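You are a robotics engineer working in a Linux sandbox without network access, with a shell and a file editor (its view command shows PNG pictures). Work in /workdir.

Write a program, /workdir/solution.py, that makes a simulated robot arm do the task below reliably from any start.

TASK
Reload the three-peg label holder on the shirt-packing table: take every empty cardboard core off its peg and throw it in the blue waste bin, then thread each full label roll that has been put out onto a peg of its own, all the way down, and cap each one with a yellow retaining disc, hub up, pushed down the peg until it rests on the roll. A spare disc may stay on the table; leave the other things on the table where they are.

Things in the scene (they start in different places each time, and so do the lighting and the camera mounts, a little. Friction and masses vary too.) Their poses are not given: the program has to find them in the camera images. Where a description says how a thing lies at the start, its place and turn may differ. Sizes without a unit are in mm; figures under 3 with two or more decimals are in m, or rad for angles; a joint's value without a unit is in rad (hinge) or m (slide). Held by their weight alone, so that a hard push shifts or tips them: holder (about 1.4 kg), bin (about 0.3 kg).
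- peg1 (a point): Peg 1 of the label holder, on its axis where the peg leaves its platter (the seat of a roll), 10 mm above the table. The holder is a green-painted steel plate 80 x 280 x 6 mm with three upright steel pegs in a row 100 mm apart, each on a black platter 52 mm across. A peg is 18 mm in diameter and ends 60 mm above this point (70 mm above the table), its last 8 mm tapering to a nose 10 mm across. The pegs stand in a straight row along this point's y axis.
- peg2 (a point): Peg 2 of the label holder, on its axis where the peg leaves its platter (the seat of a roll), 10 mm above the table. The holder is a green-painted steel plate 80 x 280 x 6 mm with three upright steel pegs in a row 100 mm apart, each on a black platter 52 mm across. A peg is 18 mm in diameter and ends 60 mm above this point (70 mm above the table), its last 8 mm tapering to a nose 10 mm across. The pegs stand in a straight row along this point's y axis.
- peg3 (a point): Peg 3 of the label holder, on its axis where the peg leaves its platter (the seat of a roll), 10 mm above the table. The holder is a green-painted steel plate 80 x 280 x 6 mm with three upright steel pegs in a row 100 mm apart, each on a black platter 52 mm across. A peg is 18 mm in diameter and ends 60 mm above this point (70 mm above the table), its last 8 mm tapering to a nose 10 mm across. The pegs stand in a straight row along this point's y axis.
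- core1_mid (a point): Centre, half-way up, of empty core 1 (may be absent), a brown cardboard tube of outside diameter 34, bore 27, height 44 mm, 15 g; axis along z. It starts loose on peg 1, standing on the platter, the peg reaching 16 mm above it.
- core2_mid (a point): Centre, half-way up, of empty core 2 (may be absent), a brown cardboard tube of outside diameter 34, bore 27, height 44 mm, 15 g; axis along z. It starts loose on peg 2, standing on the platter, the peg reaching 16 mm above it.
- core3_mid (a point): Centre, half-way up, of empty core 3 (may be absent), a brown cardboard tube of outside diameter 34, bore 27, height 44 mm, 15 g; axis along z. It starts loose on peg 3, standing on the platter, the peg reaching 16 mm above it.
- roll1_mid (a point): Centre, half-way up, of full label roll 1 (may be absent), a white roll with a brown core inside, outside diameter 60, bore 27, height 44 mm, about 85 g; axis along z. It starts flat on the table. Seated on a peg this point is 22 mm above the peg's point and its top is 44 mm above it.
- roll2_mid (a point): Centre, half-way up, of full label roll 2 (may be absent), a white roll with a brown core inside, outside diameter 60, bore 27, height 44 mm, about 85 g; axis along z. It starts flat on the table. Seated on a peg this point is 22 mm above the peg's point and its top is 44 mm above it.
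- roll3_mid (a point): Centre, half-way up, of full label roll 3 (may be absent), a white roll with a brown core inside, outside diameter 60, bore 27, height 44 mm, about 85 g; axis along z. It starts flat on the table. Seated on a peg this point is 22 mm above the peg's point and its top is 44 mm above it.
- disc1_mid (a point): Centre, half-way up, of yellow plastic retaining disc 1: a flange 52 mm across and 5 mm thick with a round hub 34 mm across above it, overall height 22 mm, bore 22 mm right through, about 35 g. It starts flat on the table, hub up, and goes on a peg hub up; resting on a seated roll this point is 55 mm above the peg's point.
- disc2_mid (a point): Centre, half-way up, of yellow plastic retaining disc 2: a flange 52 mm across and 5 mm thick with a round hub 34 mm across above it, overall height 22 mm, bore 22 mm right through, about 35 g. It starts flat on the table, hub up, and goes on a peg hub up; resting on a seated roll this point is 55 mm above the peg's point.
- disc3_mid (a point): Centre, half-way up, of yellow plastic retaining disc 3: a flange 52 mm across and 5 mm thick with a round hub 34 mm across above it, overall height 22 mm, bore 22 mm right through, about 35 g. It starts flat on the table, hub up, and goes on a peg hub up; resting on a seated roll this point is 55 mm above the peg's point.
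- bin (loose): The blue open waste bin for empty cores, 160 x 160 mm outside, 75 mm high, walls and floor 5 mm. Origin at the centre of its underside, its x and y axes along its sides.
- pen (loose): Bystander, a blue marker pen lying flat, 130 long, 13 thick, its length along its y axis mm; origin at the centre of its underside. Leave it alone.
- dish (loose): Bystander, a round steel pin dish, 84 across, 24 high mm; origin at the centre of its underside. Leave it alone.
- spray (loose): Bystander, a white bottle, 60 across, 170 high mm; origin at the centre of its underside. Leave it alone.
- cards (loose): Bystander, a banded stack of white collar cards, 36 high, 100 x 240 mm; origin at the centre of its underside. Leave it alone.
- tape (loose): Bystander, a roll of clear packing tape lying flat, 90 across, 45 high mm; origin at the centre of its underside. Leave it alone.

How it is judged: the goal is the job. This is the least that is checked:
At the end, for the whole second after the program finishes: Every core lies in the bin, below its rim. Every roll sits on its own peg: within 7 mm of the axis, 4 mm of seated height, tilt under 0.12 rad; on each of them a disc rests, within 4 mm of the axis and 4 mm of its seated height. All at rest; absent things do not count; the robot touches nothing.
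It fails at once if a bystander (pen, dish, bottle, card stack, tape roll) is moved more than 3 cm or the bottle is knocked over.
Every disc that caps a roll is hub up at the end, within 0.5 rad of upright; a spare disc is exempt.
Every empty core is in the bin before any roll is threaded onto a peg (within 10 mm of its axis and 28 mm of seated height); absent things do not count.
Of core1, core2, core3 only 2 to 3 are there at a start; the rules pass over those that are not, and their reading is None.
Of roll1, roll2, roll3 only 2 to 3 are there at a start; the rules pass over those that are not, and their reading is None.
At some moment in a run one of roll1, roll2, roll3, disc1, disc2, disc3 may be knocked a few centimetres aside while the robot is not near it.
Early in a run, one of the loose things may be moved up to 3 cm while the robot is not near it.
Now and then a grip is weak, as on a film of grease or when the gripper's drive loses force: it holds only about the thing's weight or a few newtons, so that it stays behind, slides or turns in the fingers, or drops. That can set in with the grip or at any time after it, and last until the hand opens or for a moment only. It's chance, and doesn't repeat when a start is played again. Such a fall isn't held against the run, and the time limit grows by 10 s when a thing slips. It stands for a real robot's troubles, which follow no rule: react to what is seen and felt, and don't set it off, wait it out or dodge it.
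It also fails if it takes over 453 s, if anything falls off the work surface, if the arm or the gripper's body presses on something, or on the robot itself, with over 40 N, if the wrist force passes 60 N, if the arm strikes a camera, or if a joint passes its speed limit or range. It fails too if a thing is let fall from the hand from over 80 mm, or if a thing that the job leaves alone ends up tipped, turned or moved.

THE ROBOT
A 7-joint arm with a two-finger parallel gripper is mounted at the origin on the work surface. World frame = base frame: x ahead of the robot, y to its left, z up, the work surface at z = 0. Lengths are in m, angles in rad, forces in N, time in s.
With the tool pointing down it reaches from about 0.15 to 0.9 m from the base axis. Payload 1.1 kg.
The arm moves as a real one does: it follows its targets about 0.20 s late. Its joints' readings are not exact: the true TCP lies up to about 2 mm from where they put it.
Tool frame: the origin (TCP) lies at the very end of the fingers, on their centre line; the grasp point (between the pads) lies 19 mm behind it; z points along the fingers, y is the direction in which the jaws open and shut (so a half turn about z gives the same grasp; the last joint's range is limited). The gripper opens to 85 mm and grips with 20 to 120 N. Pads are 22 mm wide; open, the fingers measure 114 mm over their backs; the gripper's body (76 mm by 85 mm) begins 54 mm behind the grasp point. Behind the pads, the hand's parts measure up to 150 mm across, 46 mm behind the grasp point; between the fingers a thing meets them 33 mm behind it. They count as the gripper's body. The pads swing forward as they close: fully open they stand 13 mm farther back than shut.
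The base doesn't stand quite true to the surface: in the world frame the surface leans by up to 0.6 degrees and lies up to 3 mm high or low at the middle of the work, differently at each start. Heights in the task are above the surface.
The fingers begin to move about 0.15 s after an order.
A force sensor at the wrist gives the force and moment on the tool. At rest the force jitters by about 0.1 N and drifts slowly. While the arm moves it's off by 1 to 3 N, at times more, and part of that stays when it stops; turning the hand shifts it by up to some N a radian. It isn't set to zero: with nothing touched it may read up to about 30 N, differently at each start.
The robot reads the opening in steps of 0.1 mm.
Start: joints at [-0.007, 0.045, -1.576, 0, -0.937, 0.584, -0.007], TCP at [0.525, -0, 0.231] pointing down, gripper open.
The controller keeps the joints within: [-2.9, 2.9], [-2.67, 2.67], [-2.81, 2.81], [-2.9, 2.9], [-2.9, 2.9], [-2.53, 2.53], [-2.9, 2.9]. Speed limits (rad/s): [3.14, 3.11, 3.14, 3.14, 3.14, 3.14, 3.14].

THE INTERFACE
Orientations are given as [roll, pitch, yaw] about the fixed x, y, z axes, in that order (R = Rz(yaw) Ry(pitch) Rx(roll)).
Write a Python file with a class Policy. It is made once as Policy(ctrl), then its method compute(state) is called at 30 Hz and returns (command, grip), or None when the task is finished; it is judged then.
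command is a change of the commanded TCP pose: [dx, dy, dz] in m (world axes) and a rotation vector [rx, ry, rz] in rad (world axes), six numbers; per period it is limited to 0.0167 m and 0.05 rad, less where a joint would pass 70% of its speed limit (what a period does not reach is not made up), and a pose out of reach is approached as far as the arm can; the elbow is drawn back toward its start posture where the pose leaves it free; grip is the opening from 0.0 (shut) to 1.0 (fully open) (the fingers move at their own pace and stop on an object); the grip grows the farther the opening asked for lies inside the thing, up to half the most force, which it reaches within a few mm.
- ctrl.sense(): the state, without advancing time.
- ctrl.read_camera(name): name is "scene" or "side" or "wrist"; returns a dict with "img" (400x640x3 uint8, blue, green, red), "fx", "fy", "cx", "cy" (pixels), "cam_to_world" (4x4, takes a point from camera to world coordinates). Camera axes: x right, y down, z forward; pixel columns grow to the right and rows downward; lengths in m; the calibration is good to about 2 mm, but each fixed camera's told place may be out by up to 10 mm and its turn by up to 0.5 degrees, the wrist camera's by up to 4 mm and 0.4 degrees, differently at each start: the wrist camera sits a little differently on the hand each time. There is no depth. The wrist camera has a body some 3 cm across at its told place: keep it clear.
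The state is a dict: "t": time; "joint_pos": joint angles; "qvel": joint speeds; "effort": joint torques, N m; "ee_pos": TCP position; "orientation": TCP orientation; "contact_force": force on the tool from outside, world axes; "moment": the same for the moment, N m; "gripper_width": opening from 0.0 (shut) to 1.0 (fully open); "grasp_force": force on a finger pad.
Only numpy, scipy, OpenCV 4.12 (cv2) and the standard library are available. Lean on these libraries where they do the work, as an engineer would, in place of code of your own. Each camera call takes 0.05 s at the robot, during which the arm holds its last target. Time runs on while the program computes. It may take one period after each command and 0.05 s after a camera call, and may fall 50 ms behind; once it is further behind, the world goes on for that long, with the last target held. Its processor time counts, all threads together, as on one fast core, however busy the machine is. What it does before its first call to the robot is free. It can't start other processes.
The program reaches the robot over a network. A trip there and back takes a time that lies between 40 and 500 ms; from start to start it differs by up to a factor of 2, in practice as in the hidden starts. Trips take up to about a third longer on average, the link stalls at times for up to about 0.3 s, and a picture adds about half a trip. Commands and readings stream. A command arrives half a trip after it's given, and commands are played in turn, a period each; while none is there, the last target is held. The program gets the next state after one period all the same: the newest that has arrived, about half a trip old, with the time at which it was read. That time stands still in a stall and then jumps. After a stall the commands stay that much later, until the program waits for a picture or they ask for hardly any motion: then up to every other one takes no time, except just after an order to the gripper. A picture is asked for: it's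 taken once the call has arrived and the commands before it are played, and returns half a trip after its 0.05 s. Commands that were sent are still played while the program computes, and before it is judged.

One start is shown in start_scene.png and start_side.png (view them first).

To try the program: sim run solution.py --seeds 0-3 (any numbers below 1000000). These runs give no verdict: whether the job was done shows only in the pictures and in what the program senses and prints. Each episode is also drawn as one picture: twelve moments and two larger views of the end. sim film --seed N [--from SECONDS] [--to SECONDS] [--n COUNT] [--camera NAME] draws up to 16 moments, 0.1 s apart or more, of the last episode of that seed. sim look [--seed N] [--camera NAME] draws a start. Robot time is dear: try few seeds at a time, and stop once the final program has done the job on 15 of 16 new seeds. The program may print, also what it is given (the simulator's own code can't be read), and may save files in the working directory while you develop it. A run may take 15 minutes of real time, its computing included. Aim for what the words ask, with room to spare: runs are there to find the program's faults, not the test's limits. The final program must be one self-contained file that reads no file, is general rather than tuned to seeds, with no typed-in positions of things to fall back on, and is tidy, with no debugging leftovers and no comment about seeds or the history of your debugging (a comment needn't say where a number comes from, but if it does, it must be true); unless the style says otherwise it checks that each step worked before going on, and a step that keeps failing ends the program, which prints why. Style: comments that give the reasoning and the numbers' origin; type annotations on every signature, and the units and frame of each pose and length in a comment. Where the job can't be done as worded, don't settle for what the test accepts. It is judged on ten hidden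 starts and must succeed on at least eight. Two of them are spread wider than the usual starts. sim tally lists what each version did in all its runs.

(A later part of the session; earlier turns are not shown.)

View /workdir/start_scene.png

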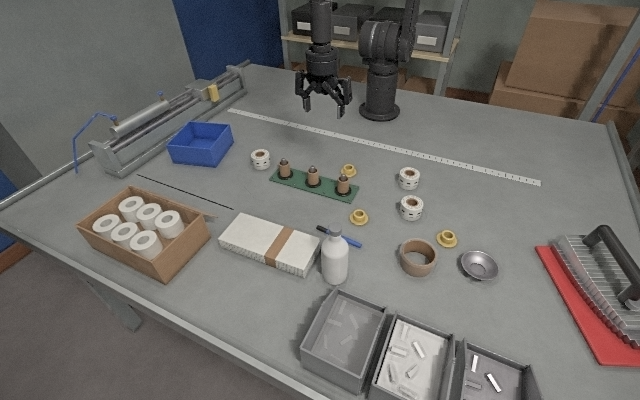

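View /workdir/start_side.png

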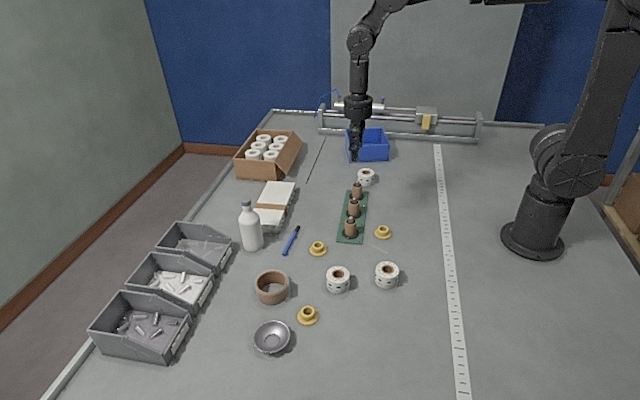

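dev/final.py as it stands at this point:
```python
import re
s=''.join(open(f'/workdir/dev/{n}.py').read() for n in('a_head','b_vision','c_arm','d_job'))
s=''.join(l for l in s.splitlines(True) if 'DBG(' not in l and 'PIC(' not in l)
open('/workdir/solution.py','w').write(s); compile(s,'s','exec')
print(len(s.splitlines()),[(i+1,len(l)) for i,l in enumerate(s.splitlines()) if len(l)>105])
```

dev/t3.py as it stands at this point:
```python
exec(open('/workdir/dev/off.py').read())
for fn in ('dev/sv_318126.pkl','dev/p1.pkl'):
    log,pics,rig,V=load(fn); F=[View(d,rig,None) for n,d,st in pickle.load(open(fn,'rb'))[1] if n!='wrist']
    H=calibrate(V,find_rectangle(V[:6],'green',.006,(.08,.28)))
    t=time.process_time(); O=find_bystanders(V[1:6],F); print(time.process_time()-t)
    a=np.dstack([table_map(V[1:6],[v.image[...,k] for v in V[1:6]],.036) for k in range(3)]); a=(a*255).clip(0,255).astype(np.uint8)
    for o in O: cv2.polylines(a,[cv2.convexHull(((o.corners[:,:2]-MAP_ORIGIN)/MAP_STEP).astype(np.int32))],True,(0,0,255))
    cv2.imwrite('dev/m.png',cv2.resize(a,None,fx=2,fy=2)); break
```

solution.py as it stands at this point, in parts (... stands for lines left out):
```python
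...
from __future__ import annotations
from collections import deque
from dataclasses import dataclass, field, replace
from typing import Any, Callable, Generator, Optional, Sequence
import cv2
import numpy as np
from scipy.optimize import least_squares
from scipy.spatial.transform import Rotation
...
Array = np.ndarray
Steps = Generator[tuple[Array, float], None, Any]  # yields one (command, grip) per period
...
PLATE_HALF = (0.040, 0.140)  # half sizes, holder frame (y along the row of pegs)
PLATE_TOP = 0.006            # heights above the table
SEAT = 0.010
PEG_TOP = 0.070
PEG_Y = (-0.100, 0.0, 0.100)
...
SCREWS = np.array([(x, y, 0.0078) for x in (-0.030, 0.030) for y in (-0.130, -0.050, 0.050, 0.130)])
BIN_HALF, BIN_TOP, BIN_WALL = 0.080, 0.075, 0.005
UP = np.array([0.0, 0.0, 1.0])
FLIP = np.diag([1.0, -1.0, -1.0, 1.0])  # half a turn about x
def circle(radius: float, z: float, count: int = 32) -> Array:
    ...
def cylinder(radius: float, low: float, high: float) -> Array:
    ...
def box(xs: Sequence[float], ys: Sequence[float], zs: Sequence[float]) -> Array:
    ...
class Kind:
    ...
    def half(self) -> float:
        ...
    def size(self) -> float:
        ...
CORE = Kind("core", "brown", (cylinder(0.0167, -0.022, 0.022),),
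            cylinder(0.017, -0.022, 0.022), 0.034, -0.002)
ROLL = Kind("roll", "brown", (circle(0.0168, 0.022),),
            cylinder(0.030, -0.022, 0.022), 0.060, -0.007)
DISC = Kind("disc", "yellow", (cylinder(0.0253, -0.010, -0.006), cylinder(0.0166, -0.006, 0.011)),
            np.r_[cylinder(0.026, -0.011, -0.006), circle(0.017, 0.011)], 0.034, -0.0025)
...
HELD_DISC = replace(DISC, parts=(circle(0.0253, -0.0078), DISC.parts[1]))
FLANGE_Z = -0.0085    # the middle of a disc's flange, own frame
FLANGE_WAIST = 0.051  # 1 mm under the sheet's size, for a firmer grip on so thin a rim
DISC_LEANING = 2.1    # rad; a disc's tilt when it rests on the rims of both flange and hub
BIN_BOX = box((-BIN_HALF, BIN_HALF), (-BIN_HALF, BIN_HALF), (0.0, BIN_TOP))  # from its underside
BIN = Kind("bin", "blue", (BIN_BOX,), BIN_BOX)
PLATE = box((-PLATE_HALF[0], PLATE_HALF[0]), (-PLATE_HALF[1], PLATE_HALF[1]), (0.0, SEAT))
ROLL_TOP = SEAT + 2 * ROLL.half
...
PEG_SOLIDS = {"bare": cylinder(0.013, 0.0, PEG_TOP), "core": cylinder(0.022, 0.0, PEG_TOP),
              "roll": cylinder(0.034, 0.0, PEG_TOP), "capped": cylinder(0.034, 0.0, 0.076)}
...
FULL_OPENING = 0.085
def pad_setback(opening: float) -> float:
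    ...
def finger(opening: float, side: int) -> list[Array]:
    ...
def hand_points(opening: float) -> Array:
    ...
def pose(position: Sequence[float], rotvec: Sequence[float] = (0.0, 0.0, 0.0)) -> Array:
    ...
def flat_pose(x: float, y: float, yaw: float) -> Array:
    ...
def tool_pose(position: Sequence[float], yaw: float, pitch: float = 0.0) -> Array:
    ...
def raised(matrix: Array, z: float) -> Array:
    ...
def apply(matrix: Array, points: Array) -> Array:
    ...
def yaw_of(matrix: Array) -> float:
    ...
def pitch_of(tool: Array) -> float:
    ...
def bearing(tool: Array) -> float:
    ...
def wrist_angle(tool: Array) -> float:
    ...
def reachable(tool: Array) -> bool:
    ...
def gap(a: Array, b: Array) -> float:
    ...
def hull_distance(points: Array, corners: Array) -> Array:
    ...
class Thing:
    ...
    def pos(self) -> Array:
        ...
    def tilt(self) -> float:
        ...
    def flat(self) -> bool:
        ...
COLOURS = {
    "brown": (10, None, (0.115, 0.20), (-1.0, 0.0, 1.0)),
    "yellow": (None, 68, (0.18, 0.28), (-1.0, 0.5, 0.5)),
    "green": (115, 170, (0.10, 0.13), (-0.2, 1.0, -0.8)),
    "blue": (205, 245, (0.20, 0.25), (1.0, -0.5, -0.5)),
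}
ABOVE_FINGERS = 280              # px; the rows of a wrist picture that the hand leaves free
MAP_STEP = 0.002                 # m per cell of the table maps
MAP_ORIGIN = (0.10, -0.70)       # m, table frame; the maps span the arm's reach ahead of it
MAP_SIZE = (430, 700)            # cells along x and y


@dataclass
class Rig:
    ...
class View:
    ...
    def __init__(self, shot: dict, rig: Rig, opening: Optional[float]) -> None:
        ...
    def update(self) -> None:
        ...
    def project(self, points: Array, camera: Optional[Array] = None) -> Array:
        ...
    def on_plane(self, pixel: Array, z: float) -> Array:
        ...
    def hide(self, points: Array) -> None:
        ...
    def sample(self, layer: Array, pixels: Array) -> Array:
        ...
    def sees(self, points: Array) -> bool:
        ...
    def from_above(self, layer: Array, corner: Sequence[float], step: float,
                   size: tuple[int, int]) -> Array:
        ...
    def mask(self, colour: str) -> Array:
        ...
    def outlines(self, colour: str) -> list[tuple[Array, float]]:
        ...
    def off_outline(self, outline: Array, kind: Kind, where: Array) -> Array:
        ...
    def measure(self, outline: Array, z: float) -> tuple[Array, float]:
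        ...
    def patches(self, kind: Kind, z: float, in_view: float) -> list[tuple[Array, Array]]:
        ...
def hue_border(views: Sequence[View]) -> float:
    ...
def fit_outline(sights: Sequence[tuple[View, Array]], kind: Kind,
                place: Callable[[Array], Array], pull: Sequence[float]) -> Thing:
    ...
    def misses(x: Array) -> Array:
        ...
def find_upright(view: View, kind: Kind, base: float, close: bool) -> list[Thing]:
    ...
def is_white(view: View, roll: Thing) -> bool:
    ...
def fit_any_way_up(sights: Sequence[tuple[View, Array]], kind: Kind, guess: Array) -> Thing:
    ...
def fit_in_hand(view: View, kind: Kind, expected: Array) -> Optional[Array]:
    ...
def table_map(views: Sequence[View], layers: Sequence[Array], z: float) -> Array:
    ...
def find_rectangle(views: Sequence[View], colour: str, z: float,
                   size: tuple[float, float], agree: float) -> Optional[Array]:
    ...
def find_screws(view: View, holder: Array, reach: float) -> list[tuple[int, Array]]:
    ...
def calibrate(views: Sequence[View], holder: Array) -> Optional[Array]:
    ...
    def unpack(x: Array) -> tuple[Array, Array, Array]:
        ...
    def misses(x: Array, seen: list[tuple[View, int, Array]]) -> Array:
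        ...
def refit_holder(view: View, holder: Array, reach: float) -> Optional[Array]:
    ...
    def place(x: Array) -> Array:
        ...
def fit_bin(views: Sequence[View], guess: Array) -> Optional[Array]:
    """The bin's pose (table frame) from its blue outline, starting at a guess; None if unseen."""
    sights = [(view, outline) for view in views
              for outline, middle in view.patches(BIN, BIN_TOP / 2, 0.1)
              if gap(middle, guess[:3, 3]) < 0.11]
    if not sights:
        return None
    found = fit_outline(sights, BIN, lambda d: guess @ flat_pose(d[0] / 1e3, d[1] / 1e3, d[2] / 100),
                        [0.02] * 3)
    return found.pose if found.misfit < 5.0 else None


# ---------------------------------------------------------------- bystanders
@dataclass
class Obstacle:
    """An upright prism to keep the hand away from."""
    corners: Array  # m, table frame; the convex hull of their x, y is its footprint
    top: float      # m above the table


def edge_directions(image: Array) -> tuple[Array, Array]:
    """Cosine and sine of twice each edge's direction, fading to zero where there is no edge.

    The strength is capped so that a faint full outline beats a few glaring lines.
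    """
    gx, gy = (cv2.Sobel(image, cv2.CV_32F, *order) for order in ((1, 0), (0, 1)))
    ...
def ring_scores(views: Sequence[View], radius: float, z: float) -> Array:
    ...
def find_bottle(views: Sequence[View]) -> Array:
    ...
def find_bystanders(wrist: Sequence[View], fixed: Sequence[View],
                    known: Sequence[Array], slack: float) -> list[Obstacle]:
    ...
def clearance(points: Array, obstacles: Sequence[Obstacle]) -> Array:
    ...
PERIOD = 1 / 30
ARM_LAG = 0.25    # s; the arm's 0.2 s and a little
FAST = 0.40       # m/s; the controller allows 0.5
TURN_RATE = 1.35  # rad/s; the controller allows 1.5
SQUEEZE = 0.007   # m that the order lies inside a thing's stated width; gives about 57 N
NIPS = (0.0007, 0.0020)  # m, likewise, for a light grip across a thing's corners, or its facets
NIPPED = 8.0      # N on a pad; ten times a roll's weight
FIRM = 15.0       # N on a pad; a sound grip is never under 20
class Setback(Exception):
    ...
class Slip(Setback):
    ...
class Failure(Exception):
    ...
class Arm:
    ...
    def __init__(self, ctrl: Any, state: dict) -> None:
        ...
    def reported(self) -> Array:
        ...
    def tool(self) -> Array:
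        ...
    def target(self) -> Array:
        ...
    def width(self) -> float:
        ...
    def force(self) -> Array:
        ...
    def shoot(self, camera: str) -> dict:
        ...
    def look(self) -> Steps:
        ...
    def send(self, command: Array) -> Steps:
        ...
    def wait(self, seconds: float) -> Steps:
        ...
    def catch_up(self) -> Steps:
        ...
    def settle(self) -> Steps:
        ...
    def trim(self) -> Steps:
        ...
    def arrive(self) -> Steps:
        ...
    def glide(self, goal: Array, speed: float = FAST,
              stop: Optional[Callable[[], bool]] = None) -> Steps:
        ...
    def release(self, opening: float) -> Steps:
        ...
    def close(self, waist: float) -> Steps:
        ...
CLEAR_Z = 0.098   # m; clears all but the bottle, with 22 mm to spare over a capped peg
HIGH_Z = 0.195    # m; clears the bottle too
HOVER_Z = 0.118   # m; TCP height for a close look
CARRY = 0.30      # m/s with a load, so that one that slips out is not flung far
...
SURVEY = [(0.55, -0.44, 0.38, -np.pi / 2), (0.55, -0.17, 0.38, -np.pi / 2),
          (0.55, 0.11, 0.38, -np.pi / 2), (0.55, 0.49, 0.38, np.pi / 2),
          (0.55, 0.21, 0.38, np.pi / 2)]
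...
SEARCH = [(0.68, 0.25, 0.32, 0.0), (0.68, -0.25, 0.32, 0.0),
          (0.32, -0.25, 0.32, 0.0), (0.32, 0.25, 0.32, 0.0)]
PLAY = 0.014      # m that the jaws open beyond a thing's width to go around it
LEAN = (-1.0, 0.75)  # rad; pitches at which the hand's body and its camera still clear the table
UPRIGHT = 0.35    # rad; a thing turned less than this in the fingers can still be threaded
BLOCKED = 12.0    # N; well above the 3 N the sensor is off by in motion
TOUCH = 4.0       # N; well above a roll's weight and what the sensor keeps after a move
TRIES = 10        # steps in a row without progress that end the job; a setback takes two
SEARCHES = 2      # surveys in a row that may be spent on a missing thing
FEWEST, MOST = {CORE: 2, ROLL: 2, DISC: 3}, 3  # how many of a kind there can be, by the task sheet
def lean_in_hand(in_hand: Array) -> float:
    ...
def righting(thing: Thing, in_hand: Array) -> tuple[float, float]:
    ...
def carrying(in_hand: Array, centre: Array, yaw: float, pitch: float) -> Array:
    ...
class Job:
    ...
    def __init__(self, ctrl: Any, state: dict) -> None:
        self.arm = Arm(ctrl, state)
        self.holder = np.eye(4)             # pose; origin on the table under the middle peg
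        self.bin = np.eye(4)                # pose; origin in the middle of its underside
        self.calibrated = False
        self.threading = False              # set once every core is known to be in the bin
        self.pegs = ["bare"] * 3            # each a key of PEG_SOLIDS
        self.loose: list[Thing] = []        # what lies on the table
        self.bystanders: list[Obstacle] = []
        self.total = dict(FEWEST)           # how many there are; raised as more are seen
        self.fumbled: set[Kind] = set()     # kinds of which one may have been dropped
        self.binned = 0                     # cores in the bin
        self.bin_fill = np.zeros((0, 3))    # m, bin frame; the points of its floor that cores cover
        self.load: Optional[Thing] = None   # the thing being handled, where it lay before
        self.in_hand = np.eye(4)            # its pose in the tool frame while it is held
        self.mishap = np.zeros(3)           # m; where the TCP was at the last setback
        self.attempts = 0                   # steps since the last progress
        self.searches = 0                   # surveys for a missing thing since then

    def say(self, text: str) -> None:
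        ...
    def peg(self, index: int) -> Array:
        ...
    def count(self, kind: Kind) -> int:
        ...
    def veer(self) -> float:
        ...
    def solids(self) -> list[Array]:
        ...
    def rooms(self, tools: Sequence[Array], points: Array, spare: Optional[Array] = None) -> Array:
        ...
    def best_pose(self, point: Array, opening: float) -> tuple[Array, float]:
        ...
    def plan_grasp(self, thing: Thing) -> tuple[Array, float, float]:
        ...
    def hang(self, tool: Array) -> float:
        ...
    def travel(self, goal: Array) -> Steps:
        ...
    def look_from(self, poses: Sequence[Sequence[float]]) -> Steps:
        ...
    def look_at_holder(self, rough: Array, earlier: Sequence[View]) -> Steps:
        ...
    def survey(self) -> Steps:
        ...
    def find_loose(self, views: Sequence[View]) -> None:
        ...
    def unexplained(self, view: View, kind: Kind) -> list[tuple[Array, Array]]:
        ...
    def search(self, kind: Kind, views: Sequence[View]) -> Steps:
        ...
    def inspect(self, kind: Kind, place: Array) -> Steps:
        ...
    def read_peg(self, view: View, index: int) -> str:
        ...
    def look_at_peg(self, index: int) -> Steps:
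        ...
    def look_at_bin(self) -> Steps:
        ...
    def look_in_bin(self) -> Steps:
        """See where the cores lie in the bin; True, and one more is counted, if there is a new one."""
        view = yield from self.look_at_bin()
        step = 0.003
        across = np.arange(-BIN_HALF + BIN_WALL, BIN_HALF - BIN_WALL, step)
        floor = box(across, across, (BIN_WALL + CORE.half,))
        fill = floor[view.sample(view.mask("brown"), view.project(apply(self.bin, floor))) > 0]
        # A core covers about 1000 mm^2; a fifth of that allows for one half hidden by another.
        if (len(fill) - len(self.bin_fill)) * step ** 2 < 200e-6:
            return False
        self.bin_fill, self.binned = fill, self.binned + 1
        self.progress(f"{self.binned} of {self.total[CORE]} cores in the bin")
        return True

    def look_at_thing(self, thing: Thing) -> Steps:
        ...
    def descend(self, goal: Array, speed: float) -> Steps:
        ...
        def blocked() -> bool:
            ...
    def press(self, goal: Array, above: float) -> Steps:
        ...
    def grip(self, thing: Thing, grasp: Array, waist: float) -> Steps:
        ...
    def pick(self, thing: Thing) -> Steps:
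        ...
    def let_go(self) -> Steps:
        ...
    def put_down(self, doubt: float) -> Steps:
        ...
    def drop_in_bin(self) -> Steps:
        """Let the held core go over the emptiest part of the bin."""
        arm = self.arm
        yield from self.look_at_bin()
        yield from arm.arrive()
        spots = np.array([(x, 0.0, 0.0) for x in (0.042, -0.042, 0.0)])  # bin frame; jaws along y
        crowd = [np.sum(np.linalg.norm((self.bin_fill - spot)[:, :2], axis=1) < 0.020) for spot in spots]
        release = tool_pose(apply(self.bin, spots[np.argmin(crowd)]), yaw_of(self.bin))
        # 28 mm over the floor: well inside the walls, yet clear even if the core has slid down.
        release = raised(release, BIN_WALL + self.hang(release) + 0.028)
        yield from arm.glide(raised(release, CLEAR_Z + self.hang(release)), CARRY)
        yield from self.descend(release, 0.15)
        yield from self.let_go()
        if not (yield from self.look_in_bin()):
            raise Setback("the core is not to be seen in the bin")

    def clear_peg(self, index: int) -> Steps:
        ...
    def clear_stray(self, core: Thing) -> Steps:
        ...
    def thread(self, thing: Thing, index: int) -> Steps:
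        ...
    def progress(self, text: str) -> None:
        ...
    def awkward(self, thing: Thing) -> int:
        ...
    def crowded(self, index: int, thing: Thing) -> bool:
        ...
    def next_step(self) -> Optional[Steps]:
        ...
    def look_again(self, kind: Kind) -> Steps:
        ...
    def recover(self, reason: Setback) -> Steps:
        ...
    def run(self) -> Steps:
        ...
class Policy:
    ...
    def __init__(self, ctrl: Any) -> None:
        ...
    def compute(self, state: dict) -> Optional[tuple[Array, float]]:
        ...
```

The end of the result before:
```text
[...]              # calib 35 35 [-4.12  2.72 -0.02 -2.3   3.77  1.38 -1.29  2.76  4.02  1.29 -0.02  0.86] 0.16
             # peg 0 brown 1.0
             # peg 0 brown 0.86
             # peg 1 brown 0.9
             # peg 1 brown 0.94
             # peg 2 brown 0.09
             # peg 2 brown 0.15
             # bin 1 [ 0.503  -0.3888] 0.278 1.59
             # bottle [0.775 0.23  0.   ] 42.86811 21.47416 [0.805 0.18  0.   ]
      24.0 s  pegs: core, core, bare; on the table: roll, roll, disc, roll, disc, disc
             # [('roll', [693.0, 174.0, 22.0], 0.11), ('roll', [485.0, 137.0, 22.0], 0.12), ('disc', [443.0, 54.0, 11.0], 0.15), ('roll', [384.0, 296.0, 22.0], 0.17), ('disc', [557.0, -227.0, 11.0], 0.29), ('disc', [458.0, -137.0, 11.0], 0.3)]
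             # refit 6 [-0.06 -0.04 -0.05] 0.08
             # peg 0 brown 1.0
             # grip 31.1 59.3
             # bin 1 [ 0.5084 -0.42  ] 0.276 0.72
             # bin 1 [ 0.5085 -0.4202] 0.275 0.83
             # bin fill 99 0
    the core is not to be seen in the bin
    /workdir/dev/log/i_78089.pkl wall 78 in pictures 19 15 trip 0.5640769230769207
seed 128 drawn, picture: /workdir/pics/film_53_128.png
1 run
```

```bash
cd /workdir && cat > dev/t28.py <<'EOF'
exec(open('/workdir/dev/off.py').read())
import glob
def DBG(*a): pass
tiles=[]
def warm(v,t):
    m=((v.smooth[...,2]-v.smooth[...,0])>t).astype(np.uint8); return m
def fill(v,B,t,raw=False):
    step=.001; n=150; g=(np.arange(n)+.5)*step-.075
    P=np.dstack([*np.meshgrid(g,g),np.full((n,n),.049)])
    px=v.project(apply(B,P))
    if raw: return v.sample(v.smooth,px[...,:]) if 0 else cv2.remap(v.smooth,np.float32(px),None,cv2.INTER_LINEAR)
    m=v.sample(warm(v,t)*v.clear,px)
    o=np.zeros_like(m)
    for c in cv2.findContours(m,cv2.RETR_EXTERNAL,cv2.CHAIN_APPROX_SIMPLE)[0]: cv2.drawContours(o,[c],-1,1,-1)
    return int(m.sum()),int(o.sum())
for fn in sorted(glob.glob('/workdir/dev/log/[abeghi]_*.pkl')):
    log,pics,(m,t,H,B)=pickle.load(open(fn,'rb'))
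    st=log[0][0]; T=pose(st['ee_pos'],Rotation.from_euler('xyz',st['orientation']).as_rotvec())
    rig=Rig(np.linalg.inv(T)@pics[0][1]['cam_to_world'],m,t,40.5); print(fn[-11:])
    for p in pics:
        e=p[2]['ee_pos']
        if p[0]=='wrist' and abs(e[2]-.17)<.012 and gap(e,B[:3,3])<.05:
            v=View(p[1],rig,p[2]['gripper_width']*.085); b=fit_bin([v],B); held=p[2]['gripper_width']<.4
            if held: continue
            print('  ',round(p[2]['t']),[fill(v,b,t) for t in(.03,.0,-.03,-.06)])
            tiles.append((fill(v,b,0,True).clip(0,1)*255).astype(np.uint8))
tiles+=[tiles[0]*0]*(-len(tiles)%8)
cv2.imwrite('dev/m.png',np.vstack([np.hstack(tiles[i:i+8]) for i in range(0,len(tiles),8)]))
EOF
OMP_NUM_THREADS=1 OPENBLAS_NUM_THREADS=1 python3 dev/t28.py
```

View /workdir/dev/m.png

```text
a_25805.pkl
a_55145.pkl
b_01470.pkl
   36 [(668, 920), (722, 947), (816, 982), (938, 1020)]
   50 [(1983, 2273), (2117, 2363), (2266, 2442), (2449, 2534)]
   65 [(2957, 3376), (3127, 3480), (3330, 3587), (3540, 3679)]
b_36657.pkl
   36 [(640, 880), (701, 911), (757, 930), (860, 967)]
   51 [(1783, 2041), (2026, 2235), (2180, 2353), (2354, 2460)]
   67 [(2870, 3244), (3052, 3362), (3230, 3466), (3461, 3576)]
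b_94981.pkl
   52 [(1253, 1253), (1332, 1332), (1380, 1380), (1497, 1497)]
   68 [(2048, 2303), (2215, 2441), (2384, 2585), (2554, 2711)]
   86 [(3280, 3543), (3490, 3728), (3725, 3928), (3987, 4150)]
e_11769.pkl
   57 [(0, 0), (0, 0), (0, 0), (0, 0)]
   81 [(1197, 1197), (1239, 1239), (1269, 1269), (1315, 1315)]
   97 [(2300, 2363), (2378, 2425), (2477, 2499), (2562, 2562)]
   114 [(3111, 3349), (3240, 3429), (3359, 3503), (3494, 3583)]
e_30341.pkl
   51 [(0, 0), (0, 0), (0, 0), (0, 0)]
   72 [(1216, 1216), (1243, 1243), (1285, 1285), (1310, 1310)]
   86 [(2309, 2388), (2423, 2481), (2536, 2574), (2659, 2673)]
   102 [(3177, 3431), (3312, 3528), (3450, 3615), (3625, 3745)]
e_80450.pkl
   50 [(0, 0), (0, 0), (0, 0), (0, 0)]
   73 [(1257, 1257), (1285, 1285), (1322, 1322), (1361, 1361)]
   87 [(2426, 2474), (2513, 2536), (2610, 2610), (2687, 2687)]
g_73879.pkl
   37 [(462, 848), (523, 874), (581, 901), (642, 928)]
   52 [(1115, 1827), (1329, 1941), (1552, 2063), (1766, 2164)]
   76 [(2172, 3005), (2443, 3121), (2699, 3228), (2961, 3360)]
h_38747.pkl
   36 [(460, 821), (505, 841), (539, 860), (594, 880)]
   53 [(1387, 1868), (1497, 1940), (1597, 2000), (1690, 2056)]
i_78089.pkl
   41 [(279, 795), (343, 827), (407, 855), (483, 880)]
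   44 [(594, 951), (662, 986), (734, 1014), (829, 1061)]
   49 [(840, 997), (893, 1026), (973, 1065), (1050, 1095)]
```

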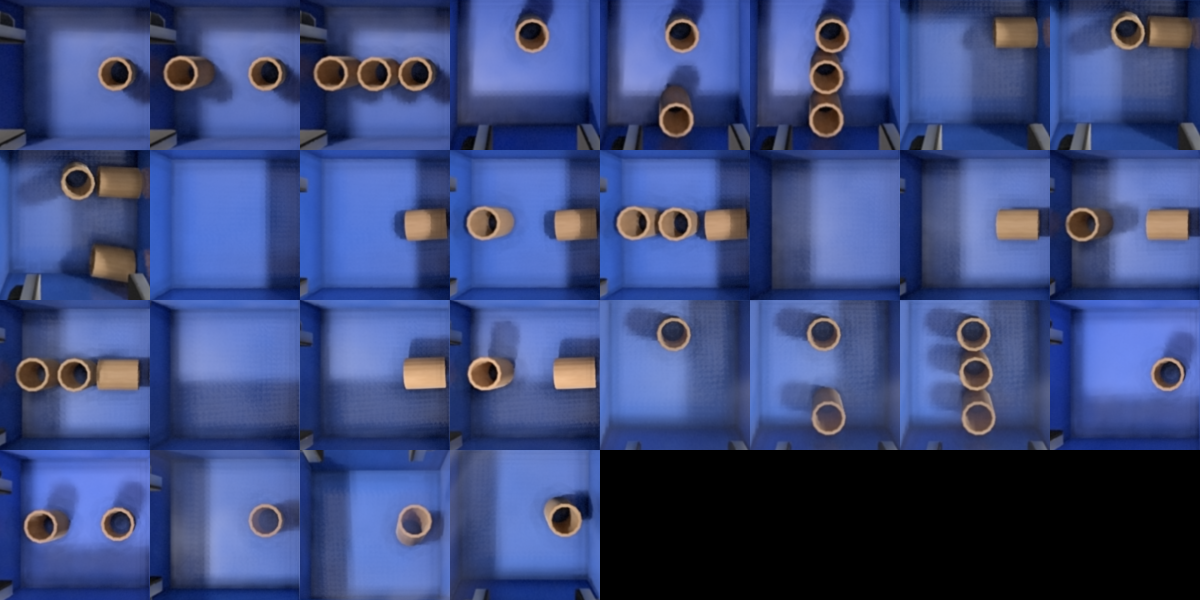

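```bash
cd /workdir && python3 - <<'EOF'
def sub(f, pairs):
    p=f'dev/{f}.py'; s=open(p).read()
    for a,b in pairs:
        assert s.count(a)==1,(f,a,s.count(a))
        s=s.replace(a,b)
    open(p,'w').write(s)
sub('b_vision',[
('''MAP_STEP = 0.002  ''','''BIN_STEP = 0.0015                # m per cell of the bin's map; a core's rim is over two wide
MAP_STEP = 0.002  '''),
('''    return found.pose if found.misfit < 5.0 else None
''','''    return found.pose if found.misfit < 5.0 else None


def bin_contents(view: View, where: Array) -> Array:
    """The cells (m, bin frame) that cores cover in a bin posed at where (table frame).

    A core's wall mirrors the bin's blue, so from straight above only a pale rim may show. Hence
    all that is more red than blue counts, and each patch is filled in.
    """
    across = np.arange(-BIN_HALF + BIN_WALL, BIN_HALF - BIN_WALL, BIN_STEP)
    cells = box(across, across, (BIN_WALL + 2 * CORE.half,)).reshape(len(across), -1, 3)
    warm = view.clear * (view.smooth[..., 2] > view.smooth[..., 0] + 0.02)
    fill = view.sample(warm, view.project(apply(where, cells)))
    for contour in cv2.findContours(fill, cv2.RETR_EXTERNAL, cv2.CHAIN_APPROX_SIMPLE)[0]:
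        cv2.fillConvexPoly(fill, cv2.convexHull(contour), 1)
    return cells[fill > 0]
''')])
sub('d_job',[
('''        step = 0.003
        across = np.arange(-BIN_HALF + BIN_WALL, BIN_HALF - BIN_WALL, step)
        floor = box(across, across, (BIN_WALL + CORE.half,))
        fill = floor[view.sample(view.mask("brown"), view.project(apply(self.bin, floor))) > 0]
        DBG("bin fill", len(fill) * 9, len(self.bin_fill) * 9)
        # A core covers about 1000 mm^2; a fifth of that allows for one half hidden by another.
        if (len(fill) - len(self.bin_fill)) * step ** 2 < 200e-6:
''','''        fill = bin_contents(view, self.bin)
        DBG("bin fill", len(fill) * 2.25, len(self.bin_fill) * 2.25)
        # A core's end covers 900 mm^2; a third of that allows for one partly hidden by another.
        if (len(fill) - len(self.bin_fill)) * BIN_STEP ** 2 < 300e-6:
'''),
('''# m, bin frame; the points of its floor that cores cover
''','''# m, bin frame; the cells that cores cover
        self.bin_spots = deque([0.042, -0.042, 0.0])  # m along its x; where to let go, next first
'''),
('''        """Let the held core go over the emptiest part of the bin."""
''','''        """Let the held core go over the emptiest spot in the bin.

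        Equally empty spots are used in turn, so that a core that went unseen is not run into.
        """
'''),
('''np.array([(x, 0.0, 0.0) for x in (0.042, -0.042, 0.0)])  # bin frame; jaws along y
''','''box(self.bin_spots, (0.0,), (0.0,))  # bin frame; the jaws open along its y
        self.bin_spots.rotate(-1)
'''),
])
EOF
python3 dev/final.py; cat > dev/t29.py <<'EOF'
exec(open('/workdir/dev/off.py').read())
import glob
def DBG(*a): pass
for fn in sorted(glob.glob('/workdir/dev/log/[beghi]_*.pkl')):
    log,pics,(m,t,H,B)=pickle.load(open(fn,'rb'))
    st=log[0][0]; T=pose(st['ee_pos'],Rotation.from_euler('xyz',st['orientation']).as_rotvec())
    rig=Rig(np.linalg.inv(T)@pics[0][1]['cam_to_world'],m,t,40.5); o=[]
    for p in pics:
        e=p[2]['ee_pos']
        if p[0]=='wrist' and abs(e[2]-.17)<.012 and gap(e,B[:3,3])<.05 and p[2]['gripper_width']>.4:
            r=[]
            for a in(0,.35):
                d=dict(p[1]); d['img']=(d['img']*(1-a)+a*190).astype(np.uint8)
                v=View(d,rig,p[2]['gripper_width']*.085); r.append(round(len(bin_contents(v,fit_bin([v],B)))*2.25))
            o.append(r)
    print(fn[-11:],o)
EOF
OMP_NUM_THREADS=1 OPENBLAS_NUM_THREADS=1 python3 dev/t29.py; md5sum solution.py; sim run solution.py --seeds 128,130,131,132; sim tally | tail -1
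```

```text
1603 []
b_01470.pkl [[954, 952], [2354, 2369], [3933, 3863]]
b_36657.pkl [[932, 911], [2250, 2189], [4043, 4028]]
b_94981.pkl [[1289, 1269], [2608, 2594], [4043, 4005]]
e_11769.pkl [[0, 0], [1267, 1220], [2480, 2437], [3674, 3643]]
e_30341.pkl [[0, 0], [1256, 1246], [2491, 2455], [3922, 3908]]
e_80450.pkl [[0, 0], [1321, 1278], [2567, 2540]]
g_73879.pkl [[878, 884], [1964, 1919], [3744, 3771]]
h_38747.pkl [[882, 844], [1984, 1917]]
i_78089.pkl [[842, 832], [1001, 968], [1046, 1035]]
7c8aa22baa89b9cce45c63b6eac02c57  solution.py
seed 128: ran (206.44 s, 3.32 s of it while the program computed)
  peaks (forces smoothed over 0.04 s; joint_speed as a share of its limit): {'wrist_N': 19.2, 'joint_speed': 0.41}
  printed:
      24.1 s  pegs: core, core, bare; on the table: roll, roll, disc, roll, disc, disc
      40.6 s  1 of 2 cores in the bin
      57.0 s  2 of 2 cores in the bin
      80.1 s  pegs: bare, bare, bare; on the table: roll, roll, roll, disc, disc, disc
     100.9 s  roll on peg 3
     121.0 s  roll on peg 2
     143.1 s  roll on peg 1
     162.0 s  disc on peg 1
     182.4 s  disc on peg 2
     202.2 s  disc on peg 3
     204.8 s  done; pegs: capped, capped, capped; 2 cores in the bin
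seed 130: ran (187.85 s, 3.2 s of it while the program computed)
  peaks (forces smoothed over 0.04 s; joint_speed as a share of its limit): {'wrist_N': 20.58, 'joint_speed': 0.4}
  printed:
      20.7 s  pegs: core, core, core; on the table: roll, roll, disc, disc, disc, roll
      34.9 s  1 of 3 cores in the bin
      48.6 s  2 of 3 cores in the bin
      63.1 s  3 of 3 cores in the bin
      83.2 s  pegs: bare, bare, bare; on the table: roll, roll, disc, disc, disc, roll
     100.2 s  roll on peg 1
     116.8 s  roll on peg 2
     135.1 s  roll on peg 3
     151.0 s  disc on peg 3
     166.8 s  disc on peg 2
     184.0 s  disc on peg 1
     186.3 s  done; pegs: capped, capped, capped; 3 cores in the bin
seed 131: ran (161.85 s, 3.66 s of it while the program computed)
  peaks (forces smoothed over 0.04 s; joint_speed as a share of its limit): {'wrist_N': 18.59, 'joint_speed': 0.4}
  printed:
      21.1 s  pegs: core, core, core; on the table: roll, disc, disc, disc, roll
      35.7 s  1 of 3 cores in the bin
      41.8 s  setback: the grip is weak
      56.2 s  2 of 3 cores in the bin
      71.7 s  3 of 3 cores in the bin
      92.1 s  pegs: bare, bare, bare; on the table: disc, disc, disc, roll, roll
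     109.9 s  roll on peg 2
     127.4 s  roll on peg 3
     142.6 s  disc on peg 3
     158.5 s  disc on peg 2
     160.3 s  done; pegs: bare, capped, capped; 3 cores in the bin
seed 132: ran (184.68 s, 3.06 s of it while the program computed)
  peaks (forces smoothed over 0.04 s; joint_speed as a share of its limit): {'wrist_N': 17.2, 'joint_speed': 0.43}
  printed:
      23.5 s  pegs: core, core, core; on the table: roll, roll, disc, disc, disc
      40.9 s  1 of 3 cores in the bin
      58.4 s  2 of 3 cores in the bin
      75.9 s  3 of 3 cores in the bin
      98.7 s  pegs: bare, bare, bare; on the table: roll, roll, disc, disc, disc
     119.3 s  roll on peg 3
     140.4 s  roll on peg 1
     160.4 s  disc on peg 3
     180.4 s  disc on peg 1
     183.1 s  done; pegs: capped, bare, capped; 3 cores in the bin
seed 128 drawn, picture: /workdir/pics/film_57_128.png
seed 130 drawn, picture: /workdir/pics/film_57_130.png
seed 131 drawn, picture: /workdir/pics/film_57_131.png
seed 132 drawn, picture: /workdir/pics/film_57_132.png
4 run
version 20, solution.py as it stands: 4 runs, on seeds 128,130-132; peak wrist force 21 N, highest fall 19 mm, largest shift of a thing to be left alone 0 mm
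```

View /workdir/pics/film_57_128.png

View /workdir/pics/film_57_130.png

View /workdir/pics/film_57_131.png

View /workdir/pics/film_57_132.png

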